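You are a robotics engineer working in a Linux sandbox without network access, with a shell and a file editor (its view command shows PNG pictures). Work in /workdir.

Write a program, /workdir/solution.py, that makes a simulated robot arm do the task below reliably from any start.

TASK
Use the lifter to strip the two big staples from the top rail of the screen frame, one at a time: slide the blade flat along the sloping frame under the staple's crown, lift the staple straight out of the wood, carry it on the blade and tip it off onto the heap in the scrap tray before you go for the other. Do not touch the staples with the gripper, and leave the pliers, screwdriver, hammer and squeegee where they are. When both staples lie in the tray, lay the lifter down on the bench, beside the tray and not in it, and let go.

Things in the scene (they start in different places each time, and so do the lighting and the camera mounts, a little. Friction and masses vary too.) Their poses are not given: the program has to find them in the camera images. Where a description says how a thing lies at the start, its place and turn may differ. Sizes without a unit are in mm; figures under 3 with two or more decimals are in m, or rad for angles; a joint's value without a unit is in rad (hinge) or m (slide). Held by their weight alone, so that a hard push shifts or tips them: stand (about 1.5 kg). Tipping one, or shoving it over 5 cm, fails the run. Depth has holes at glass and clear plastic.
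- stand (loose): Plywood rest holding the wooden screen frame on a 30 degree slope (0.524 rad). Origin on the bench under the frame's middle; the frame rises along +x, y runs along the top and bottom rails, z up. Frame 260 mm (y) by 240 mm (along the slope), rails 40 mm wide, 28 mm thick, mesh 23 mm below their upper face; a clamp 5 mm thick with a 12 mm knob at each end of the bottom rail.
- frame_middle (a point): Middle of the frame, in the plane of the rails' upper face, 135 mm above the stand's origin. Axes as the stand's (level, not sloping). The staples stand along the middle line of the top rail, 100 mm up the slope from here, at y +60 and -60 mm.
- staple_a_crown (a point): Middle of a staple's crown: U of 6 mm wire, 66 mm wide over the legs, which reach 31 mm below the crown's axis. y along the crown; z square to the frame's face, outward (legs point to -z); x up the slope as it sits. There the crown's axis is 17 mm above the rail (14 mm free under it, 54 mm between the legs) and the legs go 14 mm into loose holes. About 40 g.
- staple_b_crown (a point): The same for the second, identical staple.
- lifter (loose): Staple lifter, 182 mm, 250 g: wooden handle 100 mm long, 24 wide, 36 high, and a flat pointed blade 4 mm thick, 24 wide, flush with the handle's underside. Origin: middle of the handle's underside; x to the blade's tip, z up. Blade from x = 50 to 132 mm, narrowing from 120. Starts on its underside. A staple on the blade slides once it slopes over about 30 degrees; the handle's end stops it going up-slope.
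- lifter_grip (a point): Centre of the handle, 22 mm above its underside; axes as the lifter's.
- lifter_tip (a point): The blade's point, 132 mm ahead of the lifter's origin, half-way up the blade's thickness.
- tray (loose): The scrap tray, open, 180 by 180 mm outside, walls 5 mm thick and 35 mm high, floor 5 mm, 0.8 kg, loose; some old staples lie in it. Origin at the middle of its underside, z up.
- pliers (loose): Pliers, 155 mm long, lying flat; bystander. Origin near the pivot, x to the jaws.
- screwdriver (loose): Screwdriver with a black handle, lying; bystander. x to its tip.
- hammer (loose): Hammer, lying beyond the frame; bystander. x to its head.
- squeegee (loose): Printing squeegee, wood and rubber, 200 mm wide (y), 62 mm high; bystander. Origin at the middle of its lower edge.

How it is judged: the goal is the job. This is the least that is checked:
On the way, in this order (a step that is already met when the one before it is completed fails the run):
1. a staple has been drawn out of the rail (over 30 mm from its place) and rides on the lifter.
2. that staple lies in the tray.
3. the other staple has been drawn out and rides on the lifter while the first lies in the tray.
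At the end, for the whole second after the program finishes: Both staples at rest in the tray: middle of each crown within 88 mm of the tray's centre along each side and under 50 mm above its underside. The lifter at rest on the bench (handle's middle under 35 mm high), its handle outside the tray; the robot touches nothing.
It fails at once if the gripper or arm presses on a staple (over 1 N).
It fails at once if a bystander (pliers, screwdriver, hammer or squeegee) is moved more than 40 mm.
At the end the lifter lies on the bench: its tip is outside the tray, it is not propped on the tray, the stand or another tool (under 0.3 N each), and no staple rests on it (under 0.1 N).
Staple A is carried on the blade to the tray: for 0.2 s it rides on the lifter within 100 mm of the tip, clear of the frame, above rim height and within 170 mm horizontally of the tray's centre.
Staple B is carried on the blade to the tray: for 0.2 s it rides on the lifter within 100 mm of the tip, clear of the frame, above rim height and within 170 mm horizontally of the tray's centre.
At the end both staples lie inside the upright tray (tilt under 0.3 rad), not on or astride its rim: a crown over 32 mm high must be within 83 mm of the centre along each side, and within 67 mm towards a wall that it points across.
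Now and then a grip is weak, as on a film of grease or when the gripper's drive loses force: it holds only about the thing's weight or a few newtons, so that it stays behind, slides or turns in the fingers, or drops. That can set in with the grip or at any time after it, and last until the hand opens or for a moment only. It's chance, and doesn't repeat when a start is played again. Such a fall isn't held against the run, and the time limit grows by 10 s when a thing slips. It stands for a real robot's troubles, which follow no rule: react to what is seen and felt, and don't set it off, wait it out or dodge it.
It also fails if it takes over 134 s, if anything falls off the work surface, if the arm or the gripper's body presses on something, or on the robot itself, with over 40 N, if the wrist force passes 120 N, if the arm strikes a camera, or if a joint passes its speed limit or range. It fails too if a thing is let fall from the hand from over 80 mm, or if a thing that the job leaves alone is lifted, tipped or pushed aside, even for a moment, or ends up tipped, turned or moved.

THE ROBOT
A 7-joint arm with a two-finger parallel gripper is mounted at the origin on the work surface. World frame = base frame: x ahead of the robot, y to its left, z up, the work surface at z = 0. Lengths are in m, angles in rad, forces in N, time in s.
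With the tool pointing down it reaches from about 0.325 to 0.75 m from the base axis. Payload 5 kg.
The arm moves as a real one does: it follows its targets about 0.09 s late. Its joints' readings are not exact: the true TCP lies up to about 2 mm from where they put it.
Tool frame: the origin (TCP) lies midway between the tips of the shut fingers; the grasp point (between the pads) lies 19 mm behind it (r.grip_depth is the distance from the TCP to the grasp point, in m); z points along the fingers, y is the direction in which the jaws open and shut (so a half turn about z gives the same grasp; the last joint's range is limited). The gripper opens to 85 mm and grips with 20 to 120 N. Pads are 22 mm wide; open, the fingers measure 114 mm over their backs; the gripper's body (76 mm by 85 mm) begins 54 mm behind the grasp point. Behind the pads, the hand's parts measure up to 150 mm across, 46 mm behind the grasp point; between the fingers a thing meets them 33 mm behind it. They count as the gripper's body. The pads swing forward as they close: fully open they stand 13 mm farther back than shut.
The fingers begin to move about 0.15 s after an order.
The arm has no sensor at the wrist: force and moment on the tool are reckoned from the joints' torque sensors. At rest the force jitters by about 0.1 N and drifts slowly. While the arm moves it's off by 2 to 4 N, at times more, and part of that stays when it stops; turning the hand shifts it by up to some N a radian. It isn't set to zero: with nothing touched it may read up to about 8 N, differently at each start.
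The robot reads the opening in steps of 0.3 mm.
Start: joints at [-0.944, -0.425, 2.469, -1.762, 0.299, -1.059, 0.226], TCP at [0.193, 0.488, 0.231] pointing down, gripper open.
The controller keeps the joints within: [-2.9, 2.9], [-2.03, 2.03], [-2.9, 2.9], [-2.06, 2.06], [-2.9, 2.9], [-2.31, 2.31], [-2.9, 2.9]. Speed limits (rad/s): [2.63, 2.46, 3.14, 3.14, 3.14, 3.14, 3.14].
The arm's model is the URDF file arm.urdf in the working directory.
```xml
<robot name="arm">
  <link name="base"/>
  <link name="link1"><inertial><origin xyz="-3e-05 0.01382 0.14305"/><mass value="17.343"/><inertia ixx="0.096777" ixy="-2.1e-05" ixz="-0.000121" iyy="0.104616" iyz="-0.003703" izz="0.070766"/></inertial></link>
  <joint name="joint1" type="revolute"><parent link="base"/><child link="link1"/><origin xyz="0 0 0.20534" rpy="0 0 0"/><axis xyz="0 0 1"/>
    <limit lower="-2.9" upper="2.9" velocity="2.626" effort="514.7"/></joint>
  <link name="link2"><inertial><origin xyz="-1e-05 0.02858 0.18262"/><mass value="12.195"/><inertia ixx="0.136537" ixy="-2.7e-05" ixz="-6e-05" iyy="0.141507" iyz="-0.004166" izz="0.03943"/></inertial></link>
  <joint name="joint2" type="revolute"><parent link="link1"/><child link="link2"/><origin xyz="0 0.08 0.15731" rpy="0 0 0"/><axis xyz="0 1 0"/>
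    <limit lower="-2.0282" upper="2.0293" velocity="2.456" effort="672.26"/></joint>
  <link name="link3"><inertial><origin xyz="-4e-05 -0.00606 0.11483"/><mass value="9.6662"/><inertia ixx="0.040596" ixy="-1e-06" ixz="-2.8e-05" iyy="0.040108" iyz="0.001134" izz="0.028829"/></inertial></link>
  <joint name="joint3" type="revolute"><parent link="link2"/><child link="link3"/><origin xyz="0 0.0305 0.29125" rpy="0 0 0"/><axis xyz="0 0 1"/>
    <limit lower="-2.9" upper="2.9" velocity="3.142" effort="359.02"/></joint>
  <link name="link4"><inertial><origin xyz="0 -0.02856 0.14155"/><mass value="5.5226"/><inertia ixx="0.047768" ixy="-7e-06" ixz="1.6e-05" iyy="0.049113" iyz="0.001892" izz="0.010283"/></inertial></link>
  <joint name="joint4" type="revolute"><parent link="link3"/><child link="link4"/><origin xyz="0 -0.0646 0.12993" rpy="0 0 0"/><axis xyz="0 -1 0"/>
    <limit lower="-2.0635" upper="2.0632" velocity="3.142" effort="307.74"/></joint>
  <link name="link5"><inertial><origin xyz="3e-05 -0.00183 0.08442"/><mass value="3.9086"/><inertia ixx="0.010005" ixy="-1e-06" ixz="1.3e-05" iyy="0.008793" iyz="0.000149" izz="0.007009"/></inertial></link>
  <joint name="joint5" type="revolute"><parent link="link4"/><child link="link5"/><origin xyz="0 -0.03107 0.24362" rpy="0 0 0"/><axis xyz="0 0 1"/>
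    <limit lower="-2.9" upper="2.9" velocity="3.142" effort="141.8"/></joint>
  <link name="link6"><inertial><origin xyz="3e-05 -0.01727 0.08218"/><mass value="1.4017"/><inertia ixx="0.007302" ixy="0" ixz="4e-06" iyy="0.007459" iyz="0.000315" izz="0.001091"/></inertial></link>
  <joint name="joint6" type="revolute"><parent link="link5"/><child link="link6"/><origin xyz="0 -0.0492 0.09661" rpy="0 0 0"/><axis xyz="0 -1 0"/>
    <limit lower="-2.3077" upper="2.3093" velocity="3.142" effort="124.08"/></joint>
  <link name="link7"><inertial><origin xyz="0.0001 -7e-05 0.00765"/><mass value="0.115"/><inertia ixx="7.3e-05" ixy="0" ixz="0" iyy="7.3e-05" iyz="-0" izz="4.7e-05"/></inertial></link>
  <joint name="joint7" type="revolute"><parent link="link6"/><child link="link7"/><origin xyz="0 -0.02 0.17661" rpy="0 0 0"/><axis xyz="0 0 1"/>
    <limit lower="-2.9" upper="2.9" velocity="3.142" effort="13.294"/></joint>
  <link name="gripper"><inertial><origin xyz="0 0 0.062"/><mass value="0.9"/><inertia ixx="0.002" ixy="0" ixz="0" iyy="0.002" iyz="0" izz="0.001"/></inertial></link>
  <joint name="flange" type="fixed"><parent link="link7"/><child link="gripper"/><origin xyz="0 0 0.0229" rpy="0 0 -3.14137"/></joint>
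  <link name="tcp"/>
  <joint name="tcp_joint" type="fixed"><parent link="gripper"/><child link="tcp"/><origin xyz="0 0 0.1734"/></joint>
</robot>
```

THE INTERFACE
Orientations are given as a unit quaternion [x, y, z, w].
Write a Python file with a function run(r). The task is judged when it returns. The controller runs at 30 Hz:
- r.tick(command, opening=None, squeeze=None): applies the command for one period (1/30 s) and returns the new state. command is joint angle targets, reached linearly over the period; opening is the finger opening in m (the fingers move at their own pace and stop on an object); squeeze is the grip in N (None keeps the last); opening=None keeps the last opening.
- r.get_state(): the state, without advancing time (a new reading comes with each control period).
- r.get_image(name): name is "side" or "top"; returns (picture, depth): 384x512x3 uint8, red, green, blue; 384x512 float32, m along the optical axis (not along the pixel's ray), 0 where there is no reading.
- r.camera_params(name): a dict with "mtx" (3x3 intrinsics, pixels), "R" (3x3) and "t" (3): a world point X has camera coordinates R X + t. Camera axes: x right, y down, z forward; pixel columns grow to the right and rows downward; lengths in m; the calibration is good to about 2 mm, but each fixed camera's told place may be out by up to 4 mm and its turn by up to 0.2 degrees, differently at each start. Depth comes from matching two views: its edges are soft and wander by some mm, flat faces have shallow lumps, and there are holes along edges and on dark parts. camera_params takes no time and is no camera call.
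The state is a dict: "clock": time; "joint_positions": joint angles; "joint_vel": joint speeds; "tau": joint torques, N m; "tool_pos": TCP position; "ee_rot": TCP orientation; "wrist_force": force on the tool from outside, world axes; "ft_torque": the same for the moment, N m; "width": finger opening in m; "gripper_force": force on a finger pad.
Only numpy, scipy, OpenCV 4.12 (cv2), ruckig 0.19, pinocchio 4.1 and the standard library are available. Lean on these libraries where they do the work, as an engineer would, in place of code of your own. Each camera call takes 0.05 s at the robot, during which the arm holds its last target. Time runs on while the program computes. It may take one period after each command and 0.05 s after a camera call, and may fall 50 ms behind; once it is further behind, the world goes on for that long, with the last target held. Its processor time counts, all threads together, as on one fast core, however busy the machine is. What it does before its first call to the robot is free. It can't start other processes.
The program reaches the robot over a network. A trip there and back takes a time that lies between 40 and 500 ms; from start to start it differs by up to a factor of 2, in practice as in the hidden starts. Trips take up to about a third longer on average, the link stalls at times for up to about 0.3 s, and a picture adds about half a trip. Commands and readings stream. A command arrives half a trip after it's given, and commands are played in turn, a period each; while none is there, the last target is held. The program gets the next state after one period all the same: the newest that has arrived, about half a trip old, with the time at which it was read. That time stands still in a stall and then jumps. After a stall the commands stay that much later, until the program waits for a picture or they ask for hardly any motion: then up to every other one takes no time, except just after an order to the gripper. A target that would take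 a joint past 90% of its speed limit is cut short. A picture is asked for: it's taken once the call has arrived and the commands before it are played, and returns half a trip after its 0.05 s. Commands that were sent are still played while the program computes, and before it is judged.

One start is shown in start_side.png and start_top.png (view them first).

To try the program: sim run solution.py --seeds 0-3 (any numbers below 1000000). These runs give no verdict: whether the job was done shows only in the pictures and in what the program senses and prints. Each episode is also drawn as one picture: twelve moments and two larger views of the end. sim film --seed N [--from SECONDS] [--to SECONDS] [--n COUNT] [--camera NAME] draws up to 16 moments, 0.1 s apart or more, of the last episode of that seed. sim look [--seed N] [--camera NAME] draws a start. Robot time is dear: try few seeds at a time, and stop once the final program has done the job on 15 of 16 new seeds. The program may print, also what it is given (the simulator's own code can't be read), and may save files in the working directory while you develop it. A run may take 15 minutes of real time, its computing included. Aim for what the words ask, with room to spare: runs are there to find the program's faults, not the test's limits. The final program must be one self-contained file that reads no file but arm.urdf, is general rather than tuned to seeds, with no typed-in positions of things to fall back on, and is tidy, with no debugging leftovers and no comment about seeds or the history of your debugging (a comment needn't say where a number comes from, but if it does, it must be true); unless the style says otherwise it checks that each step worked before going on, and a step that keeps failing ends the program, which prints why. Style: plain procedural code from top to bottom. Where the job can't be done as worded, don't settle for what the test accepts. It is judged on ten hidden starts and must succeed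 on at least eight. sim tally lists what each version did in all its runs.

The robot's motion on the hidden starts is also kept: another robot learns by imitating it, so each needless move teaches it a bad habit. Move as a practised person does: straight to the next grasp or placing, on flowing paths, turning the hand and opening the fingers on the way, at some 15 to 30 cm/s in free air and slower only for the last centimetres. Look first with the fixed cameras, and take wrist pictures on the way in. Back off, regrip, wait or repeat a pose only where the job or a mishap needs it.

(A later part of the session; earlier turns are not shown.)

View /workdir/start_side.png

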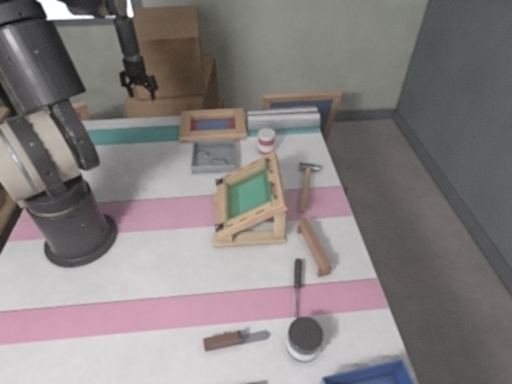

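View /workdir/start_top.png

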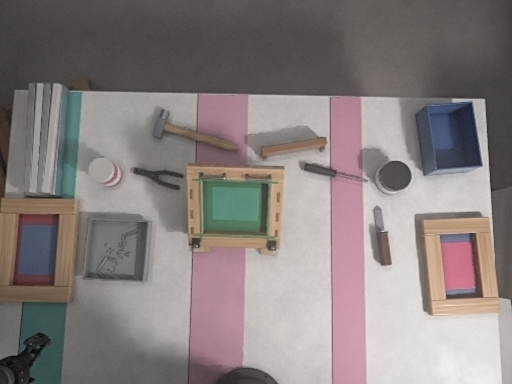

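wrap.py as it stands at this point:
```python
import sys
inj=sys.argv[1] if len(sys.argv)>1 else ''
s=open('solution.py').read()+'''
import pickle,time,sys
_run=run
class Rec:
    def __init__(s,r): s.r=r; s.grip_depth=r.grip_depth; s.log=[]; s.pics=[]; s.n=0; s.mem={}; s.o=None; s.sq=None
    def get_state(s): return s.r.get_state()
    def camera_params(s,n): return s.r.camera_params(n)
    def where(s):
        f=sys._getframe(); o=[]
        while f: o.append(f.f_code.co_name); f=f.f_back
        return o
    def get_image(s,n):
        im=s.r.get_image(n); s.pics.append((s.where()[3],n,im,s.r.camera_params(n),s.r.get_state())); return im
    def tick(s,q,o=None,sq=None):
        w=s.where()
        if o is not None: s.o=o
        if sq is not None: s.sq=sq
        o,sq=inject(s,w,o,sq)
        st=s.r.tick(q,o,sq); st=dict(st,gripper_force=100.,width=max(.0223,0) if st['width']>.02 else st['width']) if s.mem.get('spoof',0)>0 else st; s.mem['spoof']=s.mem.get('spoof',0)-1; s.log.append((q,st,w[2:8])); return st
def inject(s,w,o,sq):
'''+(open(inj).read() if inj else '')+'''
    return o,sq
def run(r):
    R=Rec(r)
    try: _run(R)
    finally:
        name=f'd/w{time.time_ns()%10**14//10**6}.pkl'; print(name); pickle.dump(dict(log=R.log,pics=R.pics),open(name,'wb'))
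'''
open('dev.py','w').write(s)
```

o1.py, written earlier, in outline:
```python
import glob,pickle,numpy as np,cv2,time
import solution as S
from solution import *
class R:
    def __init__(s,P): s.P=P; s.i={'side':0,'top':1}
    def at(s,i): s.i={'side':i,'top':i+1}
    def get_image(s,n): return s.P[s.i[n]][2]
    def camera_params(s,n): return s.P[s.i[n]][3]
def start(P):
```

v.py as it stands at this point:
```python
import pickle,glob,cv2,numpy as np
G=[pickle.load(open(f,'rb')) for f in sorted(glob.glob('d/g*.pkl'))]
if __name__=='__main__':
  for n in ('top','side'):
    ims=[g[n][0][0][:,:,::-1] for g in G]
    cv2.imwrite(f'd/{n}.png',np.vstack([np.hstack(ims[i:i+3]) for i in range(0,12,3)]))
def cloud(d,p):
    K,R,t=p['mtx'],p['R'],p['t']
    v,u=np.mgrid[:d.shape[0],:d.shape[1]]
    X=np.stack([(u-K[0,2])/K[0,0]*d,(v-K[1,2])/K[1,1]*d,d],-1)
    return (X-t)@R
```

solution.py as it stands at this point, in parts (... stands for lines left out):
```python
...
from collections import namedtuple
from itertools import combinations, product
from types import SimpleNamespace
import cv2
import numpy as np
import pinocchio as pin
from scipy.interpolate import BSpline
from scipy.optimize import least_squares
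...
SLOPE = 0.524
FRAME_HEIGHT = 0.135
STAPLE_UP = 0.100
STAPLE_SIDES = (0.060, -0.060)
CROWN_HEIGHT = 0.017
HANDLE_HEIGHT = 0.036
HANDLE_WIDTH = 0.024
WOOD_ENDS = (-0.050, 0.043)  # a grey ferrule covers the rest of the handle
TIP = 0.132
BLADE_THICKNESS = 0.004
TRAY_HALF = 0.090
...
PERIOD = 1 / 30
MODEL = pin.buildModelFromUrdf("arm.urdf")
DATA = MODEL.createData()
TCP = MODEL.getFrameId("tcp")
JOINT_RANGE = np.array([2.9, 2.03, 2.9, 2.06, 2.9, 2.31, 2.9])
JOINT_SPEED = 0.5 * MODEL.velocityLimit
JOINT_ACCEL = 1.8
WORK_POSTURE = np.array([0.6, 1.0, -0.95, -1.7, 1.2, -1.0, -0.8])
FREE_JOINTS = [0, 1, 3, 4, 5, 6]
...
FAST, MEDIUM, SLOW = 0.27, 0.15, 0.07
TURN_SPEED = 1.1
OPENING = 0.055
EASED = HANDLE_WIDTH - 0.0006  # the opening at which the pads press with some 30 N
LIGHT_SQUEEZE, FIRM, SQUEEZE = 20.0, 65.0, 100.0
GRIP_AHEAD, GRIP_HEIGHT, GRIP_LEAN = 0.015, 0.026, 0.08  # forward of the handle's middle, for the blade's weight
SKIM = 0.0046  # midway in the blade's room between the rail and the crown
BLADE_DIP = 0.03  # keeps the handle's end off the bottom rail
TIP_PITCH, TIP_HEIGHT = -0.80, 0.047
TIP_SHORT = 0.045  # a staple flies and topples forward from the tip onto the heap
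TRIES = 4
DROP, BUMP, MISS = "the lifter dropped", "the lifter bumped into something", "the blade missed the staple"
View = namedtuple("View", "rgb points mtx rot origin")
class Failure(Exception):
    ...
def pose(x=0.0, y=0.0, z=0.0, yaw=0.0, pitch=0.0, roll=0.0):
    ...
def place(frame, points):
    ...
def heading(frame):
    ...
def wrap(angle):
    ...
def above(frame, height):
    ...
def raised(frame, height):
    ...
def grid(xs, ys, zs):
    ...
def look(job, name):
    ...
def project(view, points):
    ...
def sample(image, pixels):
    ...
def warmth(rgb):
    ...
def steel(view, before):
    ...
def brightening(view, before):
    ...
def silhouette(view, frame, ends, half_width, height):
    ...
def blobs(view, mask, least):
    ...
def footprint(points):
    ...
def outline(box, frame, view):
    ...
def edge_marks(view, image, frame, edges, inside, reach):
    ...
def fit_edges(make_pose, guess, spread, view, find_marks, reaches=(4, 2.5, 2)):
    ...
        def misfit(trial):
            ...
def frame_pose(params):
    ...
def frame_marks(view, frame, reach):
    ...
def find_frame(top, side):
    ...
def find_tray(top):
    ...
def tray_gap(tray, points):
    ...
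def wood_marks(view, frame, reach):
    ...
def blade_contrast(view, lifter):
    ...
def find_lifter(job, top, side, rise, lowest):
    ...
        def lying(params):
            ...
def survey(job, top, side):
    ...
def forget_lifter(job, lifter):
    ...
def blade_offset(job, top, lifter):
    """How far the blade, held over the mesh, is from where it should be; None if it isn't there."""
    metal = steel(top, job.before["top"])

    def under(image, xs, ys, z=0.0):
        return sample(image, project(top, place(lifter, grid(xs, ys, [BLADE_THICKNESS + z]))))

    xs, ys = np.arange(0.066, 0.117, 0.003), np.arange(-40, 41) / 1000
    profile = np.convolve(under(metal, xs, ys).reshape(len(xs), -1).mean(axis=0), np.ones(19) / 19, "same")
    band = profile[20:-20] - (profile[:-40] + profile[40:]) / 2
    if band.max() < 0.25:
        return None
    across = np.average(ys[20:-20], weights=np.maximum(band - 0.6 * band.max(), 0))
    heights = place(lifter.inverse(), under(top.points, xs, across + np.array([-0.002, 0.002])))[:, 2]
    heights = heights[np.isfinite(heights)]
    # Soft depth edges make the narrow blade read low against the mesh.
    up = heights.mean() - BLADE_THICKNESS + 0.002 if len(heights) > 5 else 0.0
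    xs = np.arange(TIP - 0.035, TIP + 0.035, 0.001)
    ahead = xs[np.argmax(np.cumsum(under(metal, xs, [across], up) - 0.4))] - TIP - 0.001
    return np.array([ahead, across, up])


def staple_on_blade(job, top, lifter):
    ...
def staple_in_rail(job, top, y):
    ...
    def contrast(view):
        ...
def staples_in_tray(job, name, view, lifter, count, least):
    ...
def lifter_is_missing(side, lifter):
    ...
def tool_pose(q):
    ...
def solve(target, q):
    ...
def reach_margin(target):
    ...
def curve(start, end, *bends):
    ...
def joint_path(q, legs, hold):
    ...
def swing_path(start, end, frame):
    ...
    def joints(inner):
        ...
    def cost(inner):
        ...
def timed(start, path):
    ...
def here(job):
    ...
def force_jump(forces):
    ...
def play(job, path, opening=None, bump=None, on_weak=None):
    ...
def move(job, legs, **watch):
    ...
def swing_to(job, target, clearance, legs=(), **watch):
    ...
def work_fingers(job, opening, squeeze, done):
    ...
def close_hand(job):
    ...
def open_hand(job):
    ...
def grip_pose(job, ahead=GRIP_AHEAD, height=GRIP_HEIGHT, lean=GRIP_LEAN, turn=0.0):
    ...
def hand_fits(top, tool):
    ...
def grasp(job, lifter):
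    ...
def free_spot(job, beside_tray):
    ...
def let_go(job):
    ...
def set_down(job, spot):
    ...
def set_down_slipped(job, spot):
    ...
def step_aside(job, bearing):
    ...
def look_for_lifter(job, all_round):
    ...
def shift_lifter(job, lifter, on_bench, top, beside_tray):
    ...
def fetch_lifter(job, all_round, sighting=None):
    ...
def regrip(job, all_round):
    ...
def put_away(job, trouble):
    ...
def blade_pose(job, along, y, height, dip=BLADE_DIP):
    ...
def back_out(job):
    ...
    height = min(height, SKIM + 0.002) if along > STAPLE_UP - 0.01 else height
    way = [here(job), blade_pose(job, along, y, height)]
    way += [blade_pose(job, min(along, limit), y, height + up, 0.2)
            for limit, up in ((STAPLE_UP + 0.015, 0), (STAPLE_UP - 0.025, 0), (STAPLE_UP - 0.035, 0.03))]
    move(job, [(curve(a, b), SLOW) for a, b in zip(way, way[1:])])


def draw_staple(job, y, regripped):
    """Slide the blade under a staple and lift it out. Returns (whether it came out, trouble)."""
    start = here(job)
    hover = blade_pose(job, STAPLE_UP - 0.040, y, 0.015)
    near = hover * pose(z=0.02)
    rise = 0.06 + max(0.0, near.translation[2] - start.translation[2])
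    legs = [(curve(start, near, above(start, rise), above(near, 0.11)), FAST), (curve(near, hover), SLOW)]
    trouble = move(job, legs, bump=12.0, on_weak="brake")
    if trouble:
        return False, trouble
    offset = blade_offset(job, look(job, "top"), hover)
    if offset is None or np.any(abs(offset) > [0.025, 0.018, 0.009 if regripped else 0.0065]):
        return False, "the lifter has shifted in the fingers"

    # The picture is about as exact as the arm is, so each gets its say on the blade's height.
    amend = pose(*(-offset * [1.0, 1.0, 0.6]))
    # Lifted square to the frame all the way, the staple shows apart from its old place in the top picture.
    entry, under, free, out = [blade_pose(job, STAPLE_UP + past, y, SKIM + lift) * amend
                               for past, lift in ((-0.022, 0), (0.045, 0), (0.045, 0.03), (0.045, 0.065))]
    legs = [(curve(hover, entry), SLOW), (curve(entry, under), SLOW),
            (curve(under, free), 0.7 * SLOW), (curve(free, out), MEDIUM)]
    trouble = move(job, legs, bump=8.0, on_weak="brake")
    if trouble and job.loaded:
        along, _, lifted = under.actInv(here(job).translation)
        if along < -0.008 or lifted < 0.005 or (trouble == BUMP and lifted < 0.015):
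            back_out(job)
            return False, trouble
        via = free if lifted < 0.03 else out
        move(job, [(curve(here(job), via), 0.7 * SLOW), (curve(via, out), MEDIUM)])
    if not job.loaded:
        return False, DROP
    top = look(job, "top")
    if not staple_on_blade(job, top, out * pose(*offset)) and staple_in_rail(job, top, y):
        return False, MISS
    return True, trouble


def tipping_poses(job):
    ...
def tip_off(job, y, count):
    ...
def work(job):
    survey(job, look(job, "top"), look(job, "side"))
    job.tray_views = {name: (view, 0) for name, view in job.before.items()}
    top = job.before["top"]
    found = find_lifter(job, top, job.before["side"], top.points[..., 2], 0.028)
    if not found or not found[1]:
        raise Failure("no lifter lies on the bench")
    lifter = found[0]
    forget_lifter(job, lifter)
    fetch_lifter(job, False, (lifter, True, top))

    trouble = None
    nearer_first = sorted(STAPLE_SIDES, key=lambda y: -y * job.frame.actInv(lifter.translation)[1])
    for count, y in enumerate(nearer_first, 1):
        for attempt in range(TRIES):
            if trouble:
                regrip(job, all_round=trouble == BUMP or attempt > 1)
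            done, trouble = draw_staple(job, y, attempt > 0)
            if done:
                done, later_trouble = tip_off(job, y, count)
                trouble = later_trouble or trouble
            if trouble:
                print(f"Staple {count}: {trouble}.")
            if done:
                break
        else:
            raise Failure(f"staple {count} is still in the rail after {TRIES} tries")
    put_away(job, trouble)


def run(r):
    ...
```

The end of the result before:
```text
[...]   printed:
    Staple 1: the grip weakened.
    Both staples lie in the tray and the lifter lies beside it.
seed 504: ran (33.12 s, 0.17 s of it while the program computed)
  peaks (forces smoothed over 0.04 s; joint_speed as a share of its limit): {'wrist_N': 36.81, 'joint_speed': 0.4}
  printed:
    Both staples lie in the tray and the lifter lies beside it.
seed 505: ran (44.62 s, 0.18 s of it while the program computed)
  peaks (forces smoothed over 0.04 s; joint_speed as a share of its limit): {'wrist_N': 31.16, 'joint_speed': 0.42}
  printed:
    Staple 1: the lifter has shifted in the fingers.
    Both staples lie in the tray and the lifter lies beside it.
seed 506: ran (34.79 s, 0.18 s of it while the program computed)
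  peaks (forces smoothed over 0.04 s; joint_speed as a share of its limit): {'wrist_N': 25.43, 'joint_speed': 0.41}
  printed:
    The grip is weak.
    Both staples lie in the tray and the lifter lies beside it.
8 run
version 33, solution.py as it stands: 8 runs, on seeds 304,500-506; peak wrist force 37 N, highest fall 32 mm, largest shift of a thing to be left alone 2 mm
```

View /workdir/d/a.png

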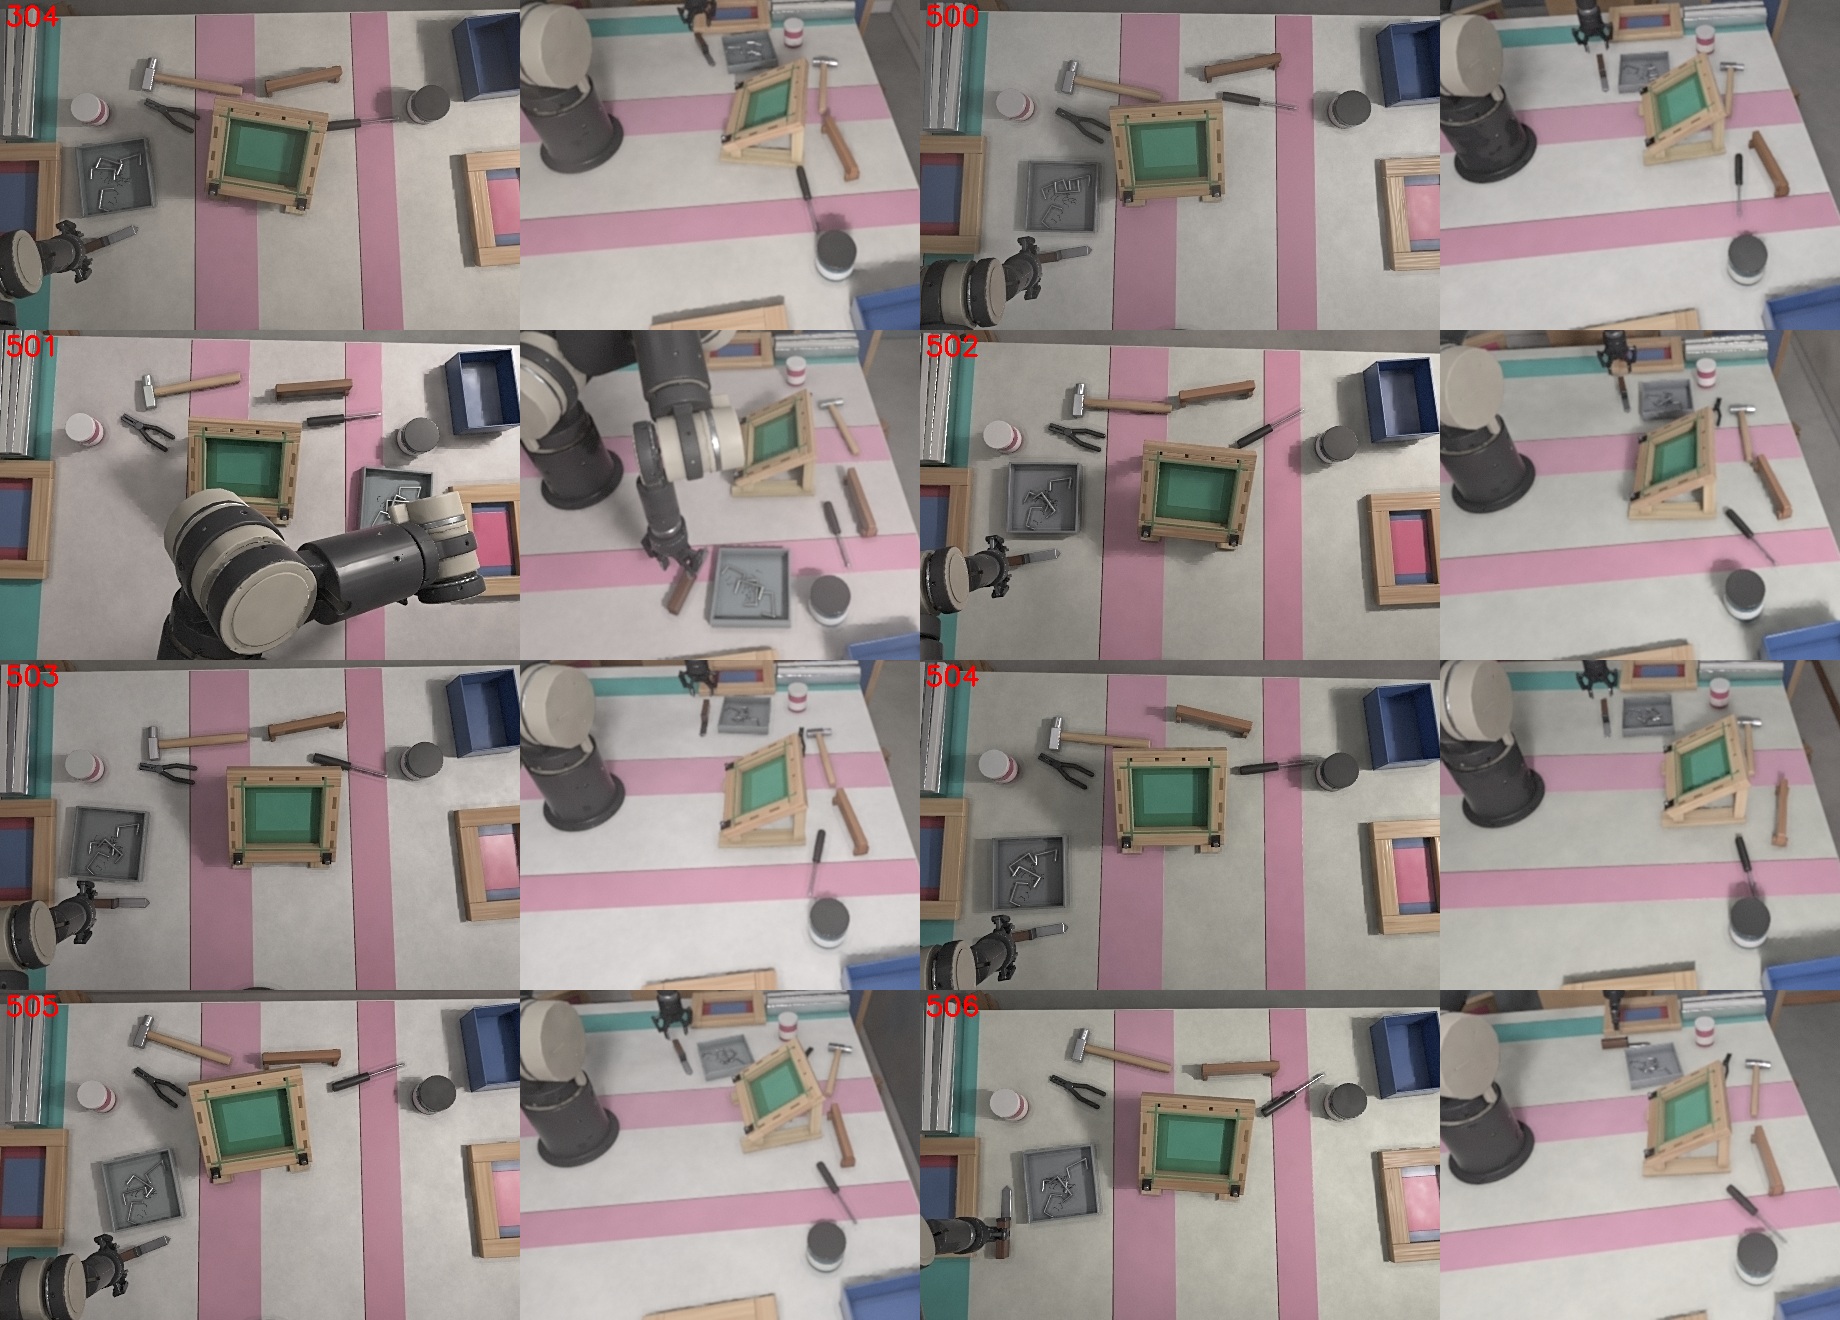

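```bash
cd /workdir && sim film --seed 505 --from 6 --to 21 --n 16 --camera side; sim film --seed 505 --from 8.5 --to 11.5 --n 4 --camera side
```

View /workdir/pics/part_22_505.png

View /workdir/pics/part_23_505.png

```text
picture: /workdir/pics/part_22_505.png
picture: /workdir/pics/part_23_505.png
```

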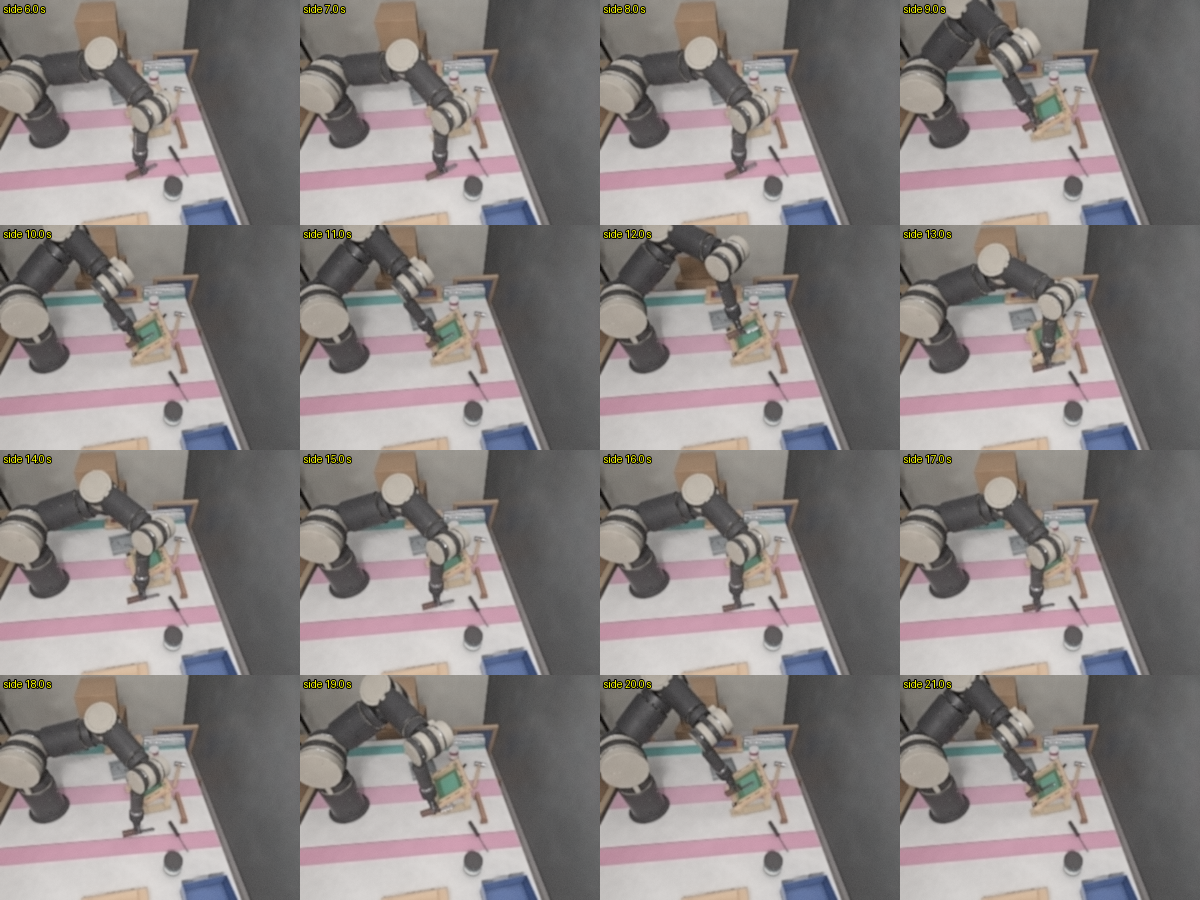

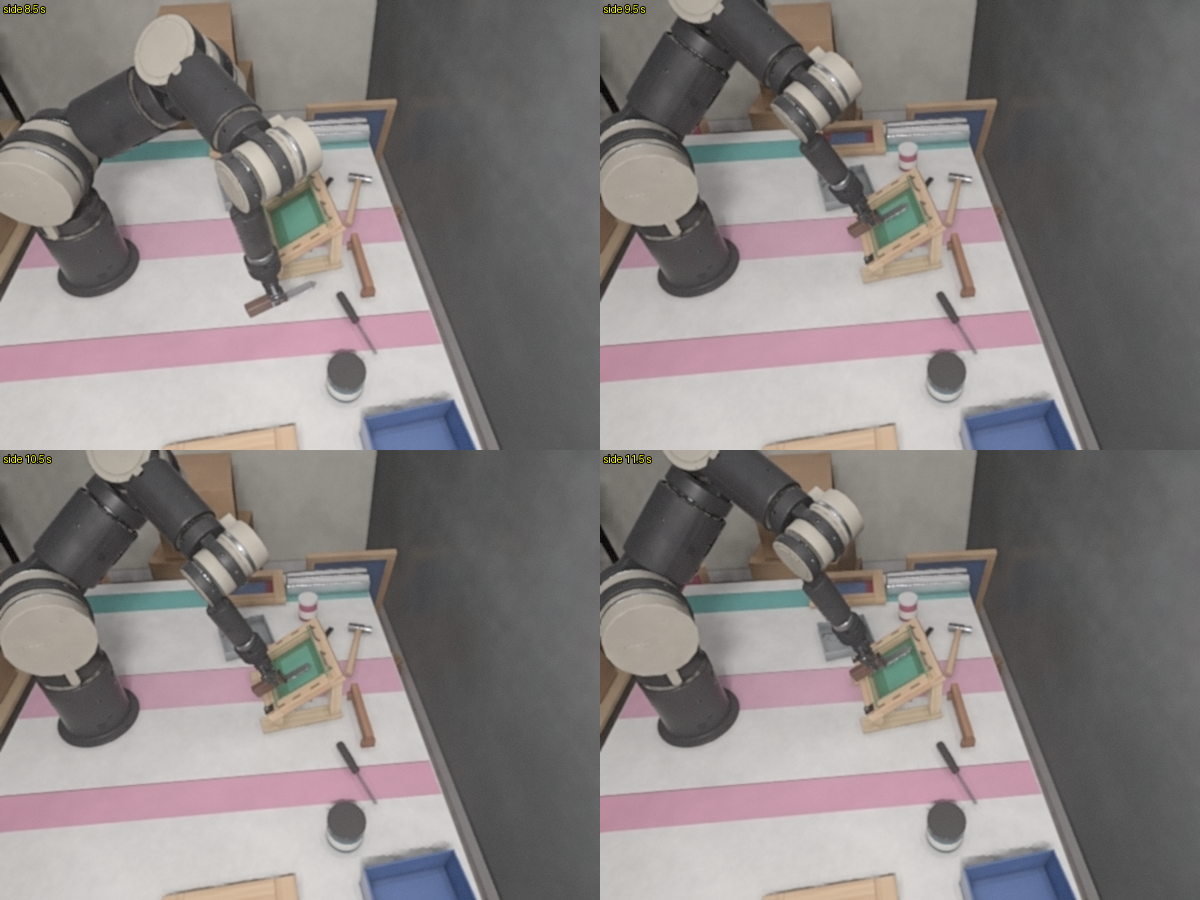

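```bash
cd /workdir && python3 wrap.py && sed -i 's/    return np.array(\[ahead, across, up\])/    print("offset",np.round([ahead*1e3,across*1e3,up*1e3],1),len(heights),round(heights.std()*1e3,1),round(band.max(),2))\n&/' dev.py && sim run dev.py --seeds 505; cat > o20.py <<'E'
from o1 import *
for f in sorted(glob.glob('d/w*.pkl')):
    P=pickle.load(open(f,'rb'))['pics']
    if P[0][1]!='top': continue
    try: job,L,_=start([P[1],P[0]])
    except Exception as e: continue
    o=[]
    for i,p in enumerate(P):
        if p[0]=='draw_staple' and p[1]=='top':
            l=tool_pose(np.array(p[4]['joint_positions']))*job.hold.inverse()
            if job.frame.actInv(place(l,[TIP,0,0]))[0]<.08:
                job.r.P=[p,p]; b=blade_offset(job,look(job,'top'),l); o.append(None if b is None else (b*1e3).round(1).tolist())
    print(f,o)
E
python3 o20.py
```

```text
seed 505: ran (44.62 s, 0.18 s of it while the program computed)
  peaks (forces smoothed over 0.04 s; joint_speed as a share of its limit): {'wrist_N': 31.16, 'joint_speed': 0.42}
  printed:
    offset [-1.   2.1  7.7] 34 35.4 0.69
    Staple 1: the lifter has shifted in the fingers.
    offset [-4.  -2.4 -4.4] 33 6.2 0.72
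    offset [-4.   3.8 -3.1] 32 1.5 0.73
    Both staples lie in the tray and the lifter lies beside it.
    d/w18374731.pkl
seed 505 drawn, picture: /workdir/pics/film_207_505.png
1 run
d/w15611390.pkl []
d/w15707941.pkl [[-2.0, 2.9, -0.5], [-2.0, -0.5, -0.5]]
d/w15708923.pkl [[-5.0, -0.7, -3.6], [-4.0, 1.1, -1.4]]
d/w15709621.pkl [[-4.0, -2.5, -1.5], [-3.0, 0.0, -2.5]]
d/w15716123.pkl [[3.0, -2.1, -0.9], [5.0, -3.6, 0.2]]
d/w15792938.pkl []
d/w15813569.pkl [[-4.0, -1.6, -3.1]]
d/w15844199.pkl []
d/w15879540.pkl [[-5.0, -0.5, -6.7], [-1.0, 1.3, 1.7]]
d/w16207008.pkl [[-1.0, 2.6, -2.3], [1.0, 0.5, 2.4]]
d/w16281786.pkl [[-3.0, -2.3, -6.0], [-36.0, 0.3, -20.9], [-4.0, -0.8, -4.5], [-3.0, 1.0, 0.9]]
d/w16311001.pkl [[-5.0, -1.0, -4.0], [-4.0, -1.7, -3.4]]
d/w16361572.pkl [[-7.0, 3.6, -2.5], [-1.0, 3.8, -2.7], [1.0, 6.7, -1.7]]
d/w16401995.pkl [[-2.0, -2.9, -3.1], [-2.0, 0.2, -3.7]]
d/w16432864.pkl [[1.0, 0.4, -1.4], [0.0, 1.6, -2.0]]
d/w16438761.pkl [[0.0, 1.1, -0.6], [-3.0, -0.3, -4.6]]
d/w16447470.pkl [[0.0, -1.6, -1.2], [-1.0, -3.6, -1.9]]
d/w16657269.pkl [[-4.0, -2.8, -5.7], [-2.0, -0.7, -4.2], [-5.0, 0.9, -1.1]]
d/w16690593.pkl [[-4.0, -0.6, -4.5], [-7.0, -1.3, -7.2]]
d/w16773056.pkl [[-4.0, -4.5, -3.2], [-5.0, -3.0, -2.4]]
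d/w16813581.pkl [[-2.0, -3.3, -0.3], [-8.0, 0.2, -0.6]]
d/w16847503.pkl [[0.0, -2.4, -0.2], [1.0, -4.6, -0.7]]
d/w16890614.pkl [[0.0, -1.5, -0.1], [-1.0, -3.9, -1.3]]
d/w17032325.pkl [[-5.0, -0.6, -6.1], [-7.0, -1.2, -6.8]]
d/w17071136.pkl [[2.0, 2.5, -3.5], [4.0, -0.4, -0.6]]
d/w17096584.pkl [[-1.0, -4.3, -3.4]]
d/w18374731.pkl [[-2.0, 2.4, 5.3], [-5.0, -2.2, -6.4], [-5.0, 2.9, -3.8]]
```

```bash
cd /workdir && cat > o21.py <<'E'
from o1 import *
np.set_printoptions(precision=1)
T=[]
for f in sorted(glob.glob('d/w*.pkl')):
    P=pickle.load(open(f,'rb'))['pics']
    if P[0][1]!='top': continue
    try: job,L,_=start([P[1],P[0]])
    except Exception as e: continue
    for i,p in enumerate(P):
        if p[0]=='draw_staple' and p[1]=='top':
            l=tool_pose(np.array(p[4]['joint_positions']))*job.hold.inverse()
            if job.frame.actInv(place(l,[TIP,0,0]))[0]<.08:
                job.r.P=[p,p]; top=look(job,'top'); b=blade_offset(job,top,l)
                if b is None: continue
                xs=np.arange(0.066, 0.117, 0.003)
                h=1e3*(place(l.inverse(),sample(top.points,project(top,place(l,grid(xs,b[1]+np.array([-.002,.002]),[.004])))))[:,2]-.002)
                g=h[np.isfinite(h)]
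                print(f[3:],i,'n',len(g),'mean %.1f med %.1f sd %.1f'%(g.mean(),np.median(g),g.std()), 'tipz %.1f'%(1e3*job.frame.actInv(place(l,[TIP,0,0]))[2]), h[::2] if g.std()>2.5 or g.mean()<-5.5 else '')
                if '18374731' in f:
                    c=project(top,place(l,[.09,0,0])).astype(int); sl=np.s_[c[1]-40:c[1]+40,c[0]-40:c[0]+40]
                    z=np.nan_to_num(place(l.inverse(),top.points[sl])[...,2],nan=-.06); z=cv2.applyColorMap(np.clip((z+.06)/.12*255,0,255).astype(np.uint8),cv2.COLORMAP_JET)
                    T.append(cv2.resize(np.vstack([top.rgb[sl][...,::-1].astype(np.uint8),z]),None,fx=5,fy=5,interpolation=0))
cv2.imwrite('d/a.png',np.hstack(T))
E
python3 o21.py
```

View /workdir/d/a.png

```text
15707941.pkl 2 n 34 mean -0.5 med -0.3 sd 2.3 tipz 16.9 
15707941.pkl 5 n 34 mean -0.5 med -0.6 sd 1.6 tipz 16.9 
15708923.pkl 2 n 34 mean -3.6 med -3.6 sd 2.4 tipz 17.0 
15708923.pkl 5 n 34 mean -1.4 med -1.5 sd 1.8 tipz 16.9 
15709621.pkl 2 n 34 mean -1.5 med -1.6 sd 1.8 tipz 17.1 
15709621.pkl 5 n 34 mean -2.5 med -2.7 sd 1.3 tipz 16.9 
15716123.pkl 2 n 34 mean -0.9 med -0.7 sd 2.6 tipz 17.1 [-4.7 -6.1 -2.3 -3.8 -4.9 -4.3 -2.6 -0.4 -0.7  0.1 -0.5 -0.1  3.6  1.7  3.5  2.4  2.4]
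15716123.pkl 5 n 34 mean 0.2 med 1.3 sd 2.7 tipz 16.9 [-6.5 -4.9 -5.2 -3.6 -1.7  1.4  4.3  2.6 -0.1  1.7  1.9  2.1  2.2  2.6  3.8  1.5  1.3]
15813569.pkl 2 n 32 mean -3.1 med -2.9 sd 1.3 tipz 17.1 
15879540.pkl 2 n 34 mean -6.7 med -6.7 sd 1.5 tipz 17.2 [-6.4 -6.4 -6.7 -4.  -5.1 -7.8 -7.9 -7.9 -4.7 -7.4 -6.  -6.2 -4.8 -6.9 -7.7 -7.1 -9.2]
15879540.pkl 5 n 34 mean 1.7 med 1.5 sd 1.3 tipz 16.9 
16207008.pkl 8 n 33 mean -2.3 med -1.0 sd 4.2 tipz 16.8 [ 1.8  0.1 -1.2 -1.7 -4.5 -0.6 -3.3  1.   2.2  1.1  1.7  0.9  2.9  1.6  1.5  1.2 -0.1]
16207008.pkl 11 n 34 mean 2.4 med 2.6 sd 2.9 tipz 16.8 [ 3.9  3.2  4.9  8.2  7.7  6.2  6.7  5.4  2.6  3.9  3.8  2.   0.6  0.3  0.7 -0.7 -4.2]
16281786.pkl 2 n 34 mean -6.0 med -6.3 sd 2.6 tipz 17.0 [ -7.2  -7.2  -6.9 -11.1  -9.5  -6.6 -11.6  -9.6 -10.8  -6.7  -5.   -6.2  -6.5  -6.7  -7.3  -6.6  -4.4]
16281786.pkl 3 n 29 mean -20.9 med -8.7 sd 20.8 tipz 17.1 [ -2.2  -1.4  -0.2  -0.5  -2.3  -2.4  -6.1  -8.9   nan   nan   nan -38.5 -44.4 -48.2 -48.3 -48.  -45.1]
16281786.pkl 6 n 34 mean -4.5 med -4.4 sd 1.9 tipz 15.8 
16281786.pkl 9 n 34 mean 0.9 med 1.3 sd 2.3 tipz 16.2 
16311001.pkl 2 n 34 mean -4.0 med -3.9 sd 1.9 tipz 16.9 
16311001.pkl 5 n 34 mean -3.4 med -3.1 sd 2.2 tipz 17.0 
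16361572.pkl 2 n 34 mean -2.5 med -2.2 sd 1.8 tipz 17.0 
16361572.pkl 5 n 34 mean -2.7 med -2.5 sd 1.9 tipz 11.4 
16361572.pkl 8 n 34 mean -1.7 med -1.7 sd 2.0 tipz 13.2 
16401995.pkl 2 n 32 mean -3.1 med -3.3 sd 2.5 tipz 16.9 
16401995.pkl 7 n 34 mean -3.7 med -3.6 sd 1.8 tipz 16.6 
16432864.pkl 2 n 34 mean -1.4 med -1.1 sd 1.3 tipz 17.0 
16432864.pkl 5 n 32 mean -2.0 med -2.3 sd 1.6 tipz 16.8 
16438761.pkl 2 n 34 mean -0.6 med -0.4 sd 2.3 tipz 17.2 
16438761.pkl 5 n 34 mean -4.6 med -4.8 sd 2.6 tipz 17.1 [-3.1 -2.9  0.  -3.8 -4.1 -3.3 -7.5 -7.9 -4.7 -6.2 -6.1 -6.  -7.2 -4.9 -4.  -2.3 -1.9]
16447470.pkl 4 n 32 mean -1.2 med -1.1 sd 1.6 tipz 16.7 
16447470.pkl 7 n 34 mean -1.9 med -2.1 sd 1.5 tipz 16.7 
16657269.pkl 2 n 34 mean -5.7 med -5.9 sd 1.5 tipz 15.9 [-6.  -5.9 -1.7 -2.2 -3.9 -5.4 -4.2 -5.9 -7.3 -6.4 -7.2 -7.4 -4.7 -6.8 -8.3 -6.3 -3.5]
16657269.pkl 7 n 34 mean -4.2 med -4.5 sd 1.4 tipz 16.0 
16657269.pkl 10 n 34 mean -1.1 med -0.6 sd 2.1 tipz 16.0 
16690593.pkl 2 n 34 mean -4.5 med -4.4 sd 1.7 tipz 15.9 
16690593.pkl 5 n 32 mean -7.2 med -7.0 sd 1.9 tipz 16.0 [-10.5 -11.7 -11.2 -10.4  -8.9  -8.7  -5.9  -7.1  -7.1  -4.8  -5.8  -6.5  -5.2  -6.2  -7.2  -6.   -5.7]
16773056.pkl 8 n 34 mean -3.2 med -3.2 sd 2.0 tipz 15.8 
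16773056.pkl 13 n 34 mean -2.4 med -2.2 sd 1.7 tipz 15.7 
16813581.pkl 2 n 31 mean -0.3 med -0.4 sd 1.3 tipz 15.9 
16813581.pkl 5 n 29 mean -0.6 med -0.9 sd 3.7 tipz 15.9 [ 5.7  3.3  5.4  4.4  3.5  2.8  2.2  2.   0.8 -1.4  nan -0.9 -1.5 -0.9 -2.8 -2.5 -4.7]
16847503.pkl 2 n 34 mean -0.2 med -0.3 sd 2.2 tipz 15.9 
16847503.pkl 5 n 33 mean -0.7 med -0.5 sd 1.8 tipz 15.9 
16890614.pkl 2 n 34 mean -0.1 med 0.1 sd 2.1 tipz 15.8 
16890614.pkl 5 n 34 mean -1.3 med -1.1 sd 2.1 tipz 15.9 
17032325.pkl 2 n 34 mean -6.1 med -6.1 sd 1.4 tipz 15.9 [-4.9 -6.6 -6.1 -5.6 -5.9 -3.8 -4.3 -6.4 -3.8 -4.1 -6.7 -6.7 -5.8 -7.2 -6.7 -6.2 -4.5]
17032325.pkl 5 n 34 mean -6.8 med -6.5 sd 2.4 tipz 16.0 [-11.6 -10.8 -12.7 -11.   -9.9  -6.5  -8.2  -6.4  -2.2  -4.6  -2.2  -4.7  -5.   -4.4  -6.6  -7.7  -7. ]
17071136.pkl 2 n 32 mean -3.5 med -3.6 sd 1.8 tipz 15.8 
17071136.pkl 5 n 32 mean -0.6 med -0.9 sd 1.6 tipz 16.1 
17096584.pkl 2 n 30 mean -3.4 med -3.3 sd 1.5 tipz 15.9 
18374731.pkl 2 n 34 mean 5.3 med -4.9 sd 32.0 tipz 16.0 [ 71.9  23.6   4.7  -3.5  -4.4  -4.7  -5.1  -5.9  -6.7  -8.6  -9.6  -7.4  -6.6  -8.4  -8.8  -9.5 -10.5]
18374731.pkl 3 n 32 mean -6.4 med -7.3 sd 4.4 tipz 16.2 [ 13.4  -1.1  -5.5  -6.7  -6.   -5.9  -8.9  -8.4 -11.2 -10.7 -10.  -13.   -9.2  -9.5  -8.6  -7.1  -8. ]
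18374731.pkl 6 n 32 mean -3.8 med -3.5 sd 1.5 tipz 15.8
```

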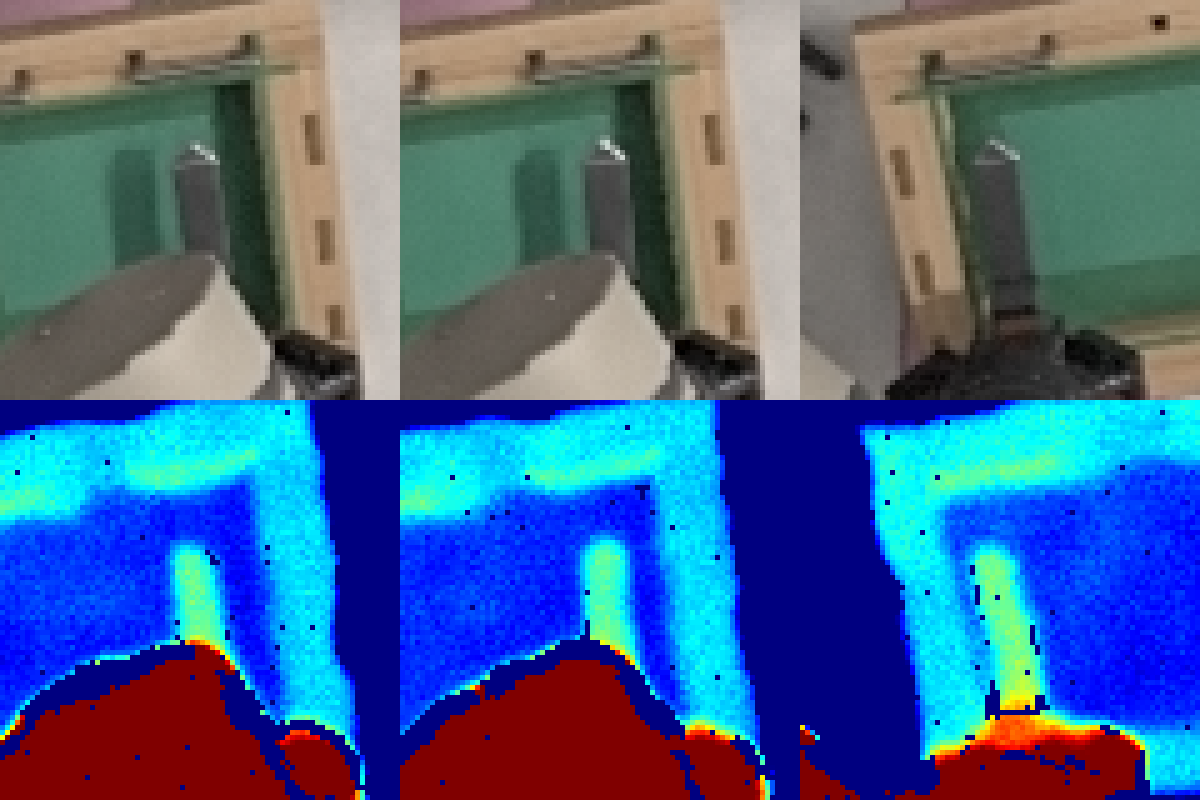

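```bash
cd /workdir && cat > o22.py <<'E'
from o1 import *
from v import G
P=pickle.load(open('d/w18374731.pkl','rb'))['pics']; job,L,_=start([P[1],P[0]])
# housing points as the depth picture shows them, kept in link5's frame
p=P[2]; job.r.P=[p,p]; top=look(job,'top'); q=np.array(p[4]['joint_positions']); tool_pose(q)
F5=DATA.oMi[5].copy(); F6=DATA.oMi[6].copy()
H=top.points[np.linalg.norm(np.nan_to_num(top.points,nan=9)-F6.translation,axis=-1)<.16]
z=cv2.erode(np.nan_to_num(top.points[...,2],nan=0),np.ones((3,3)))
H=top.points[(np.linalg.norm(np.nan_to_num(top.points,nan=9)-F6.translation,axis=-1)<.16)&(abs(z-top.points[...,2])<.02)]
H=place(F5.inverse(),H)
def cover(job,y,l):
    q=solve(l*job.hold,WORK_POSTURE); tool_pose(q); W=place(l.inverse(),place(DATA.oMi[5],H)); e=l.actInv(job.before['top'].origin)
    U=e+(W-e)*((0-e[2])/(W[:,2]-e[2]))[:,None]; m=abs(U[:,1])<.012
    return U[m,0].max() if m.any() else -.2
hv=lambda job,y:blade_pose(job,STAPLE_UP-.04,y,.015); ou=lambda job,y:blade_pose(job,STAPLE_UP+.045,y,SKIM+.065)
print('505',job.frame.translation,heading(job.frame),cover(job,-.06,hv(job,-.06)),cover(job,-.06,ou(job,-.06)))
R=[]
for g in G:
    job,L,_=start(gp(g)); R.append([*job.frame.translation[:2],heading(job.frame)]+[cover(job,y,f(job,y)) for f in (hv,ou) for y in STAPLE_SIDES])
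R=np.array(R); print(R[np.argsort(-R[:,4])[:10]]); print(R.max(0))
for x,y,h in product((.5,.64),(-.07,.08),(-.25,.3)):
    job.frame=frame_pose([x,y,h]); print(x,y,h,np.array([cover(job,y,f(job,y)) for f in (hv,ou) for y in STAPLE_SIDES]))
E
python3 o22.py
```

```text
505 [0.598 0.033 0.135] 0.1338341299991874 0.05115342899319497 -0.027473696469511755
[[ 0.609  0.005  0.117 -0.089  0.069 -0.08   0.012]
 [ 0.602  0.034  0.169 -0.117  0.067 -0.2   -0.003]
 [ 0.626 -0.026 -0.006 -0.083  0.067 -0.071  0.005]
 [ 0.593  0.017  0.123 -0.107  0.065 -0.117 -0.004]
 [ 0.628 -0.008  0.039 -0.1    0.061 -0.097 -0.003]
 [ 0.61  -0.042 -0.014 -0.095  0.057 -0.09  -0.001]
 [ 0.61   0.039  0.2   -0.111  0.056 -0.119 -0.013]
 [ 0.606 -0.03   0.142 -0.036  0.056 -0.088  0.049]
 [ 0.58   0.005  0.136 -0.104  0.055 -0.116  0.005]
 [ 0.582  0.03   0.177 -0.128  0.054 -0.2   -0.017]]
[ 0.631  0.078  0.294 -0.032  0.069 -0.071  0.057]
0.5 -0.07 -0.25 [-0.16  -0.002 -0.166 -0.089]
0.5 -0.07 0.3 [-0.018 -0.125 -0.062 -0.01 ]
0.5 0.08 -0.25 [-0.2   -0.199 -0.2   -0.331]
0.5 0.08 0.3 [-0.202  0.006 -0.2   -0.075]
0.64 -0.07 -0.25 [-0.1   -0.023 -0.2   -0.032]
0.64 -0.07 0.3 [0.053 0.036 0.023 0.072]
0.64 0.08 -0.25 [-0.2 -0.2 -0.2 -0.2]
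0.64 0.08 0.3 [-0.1    0.076 -0.2    0.01 ]
```

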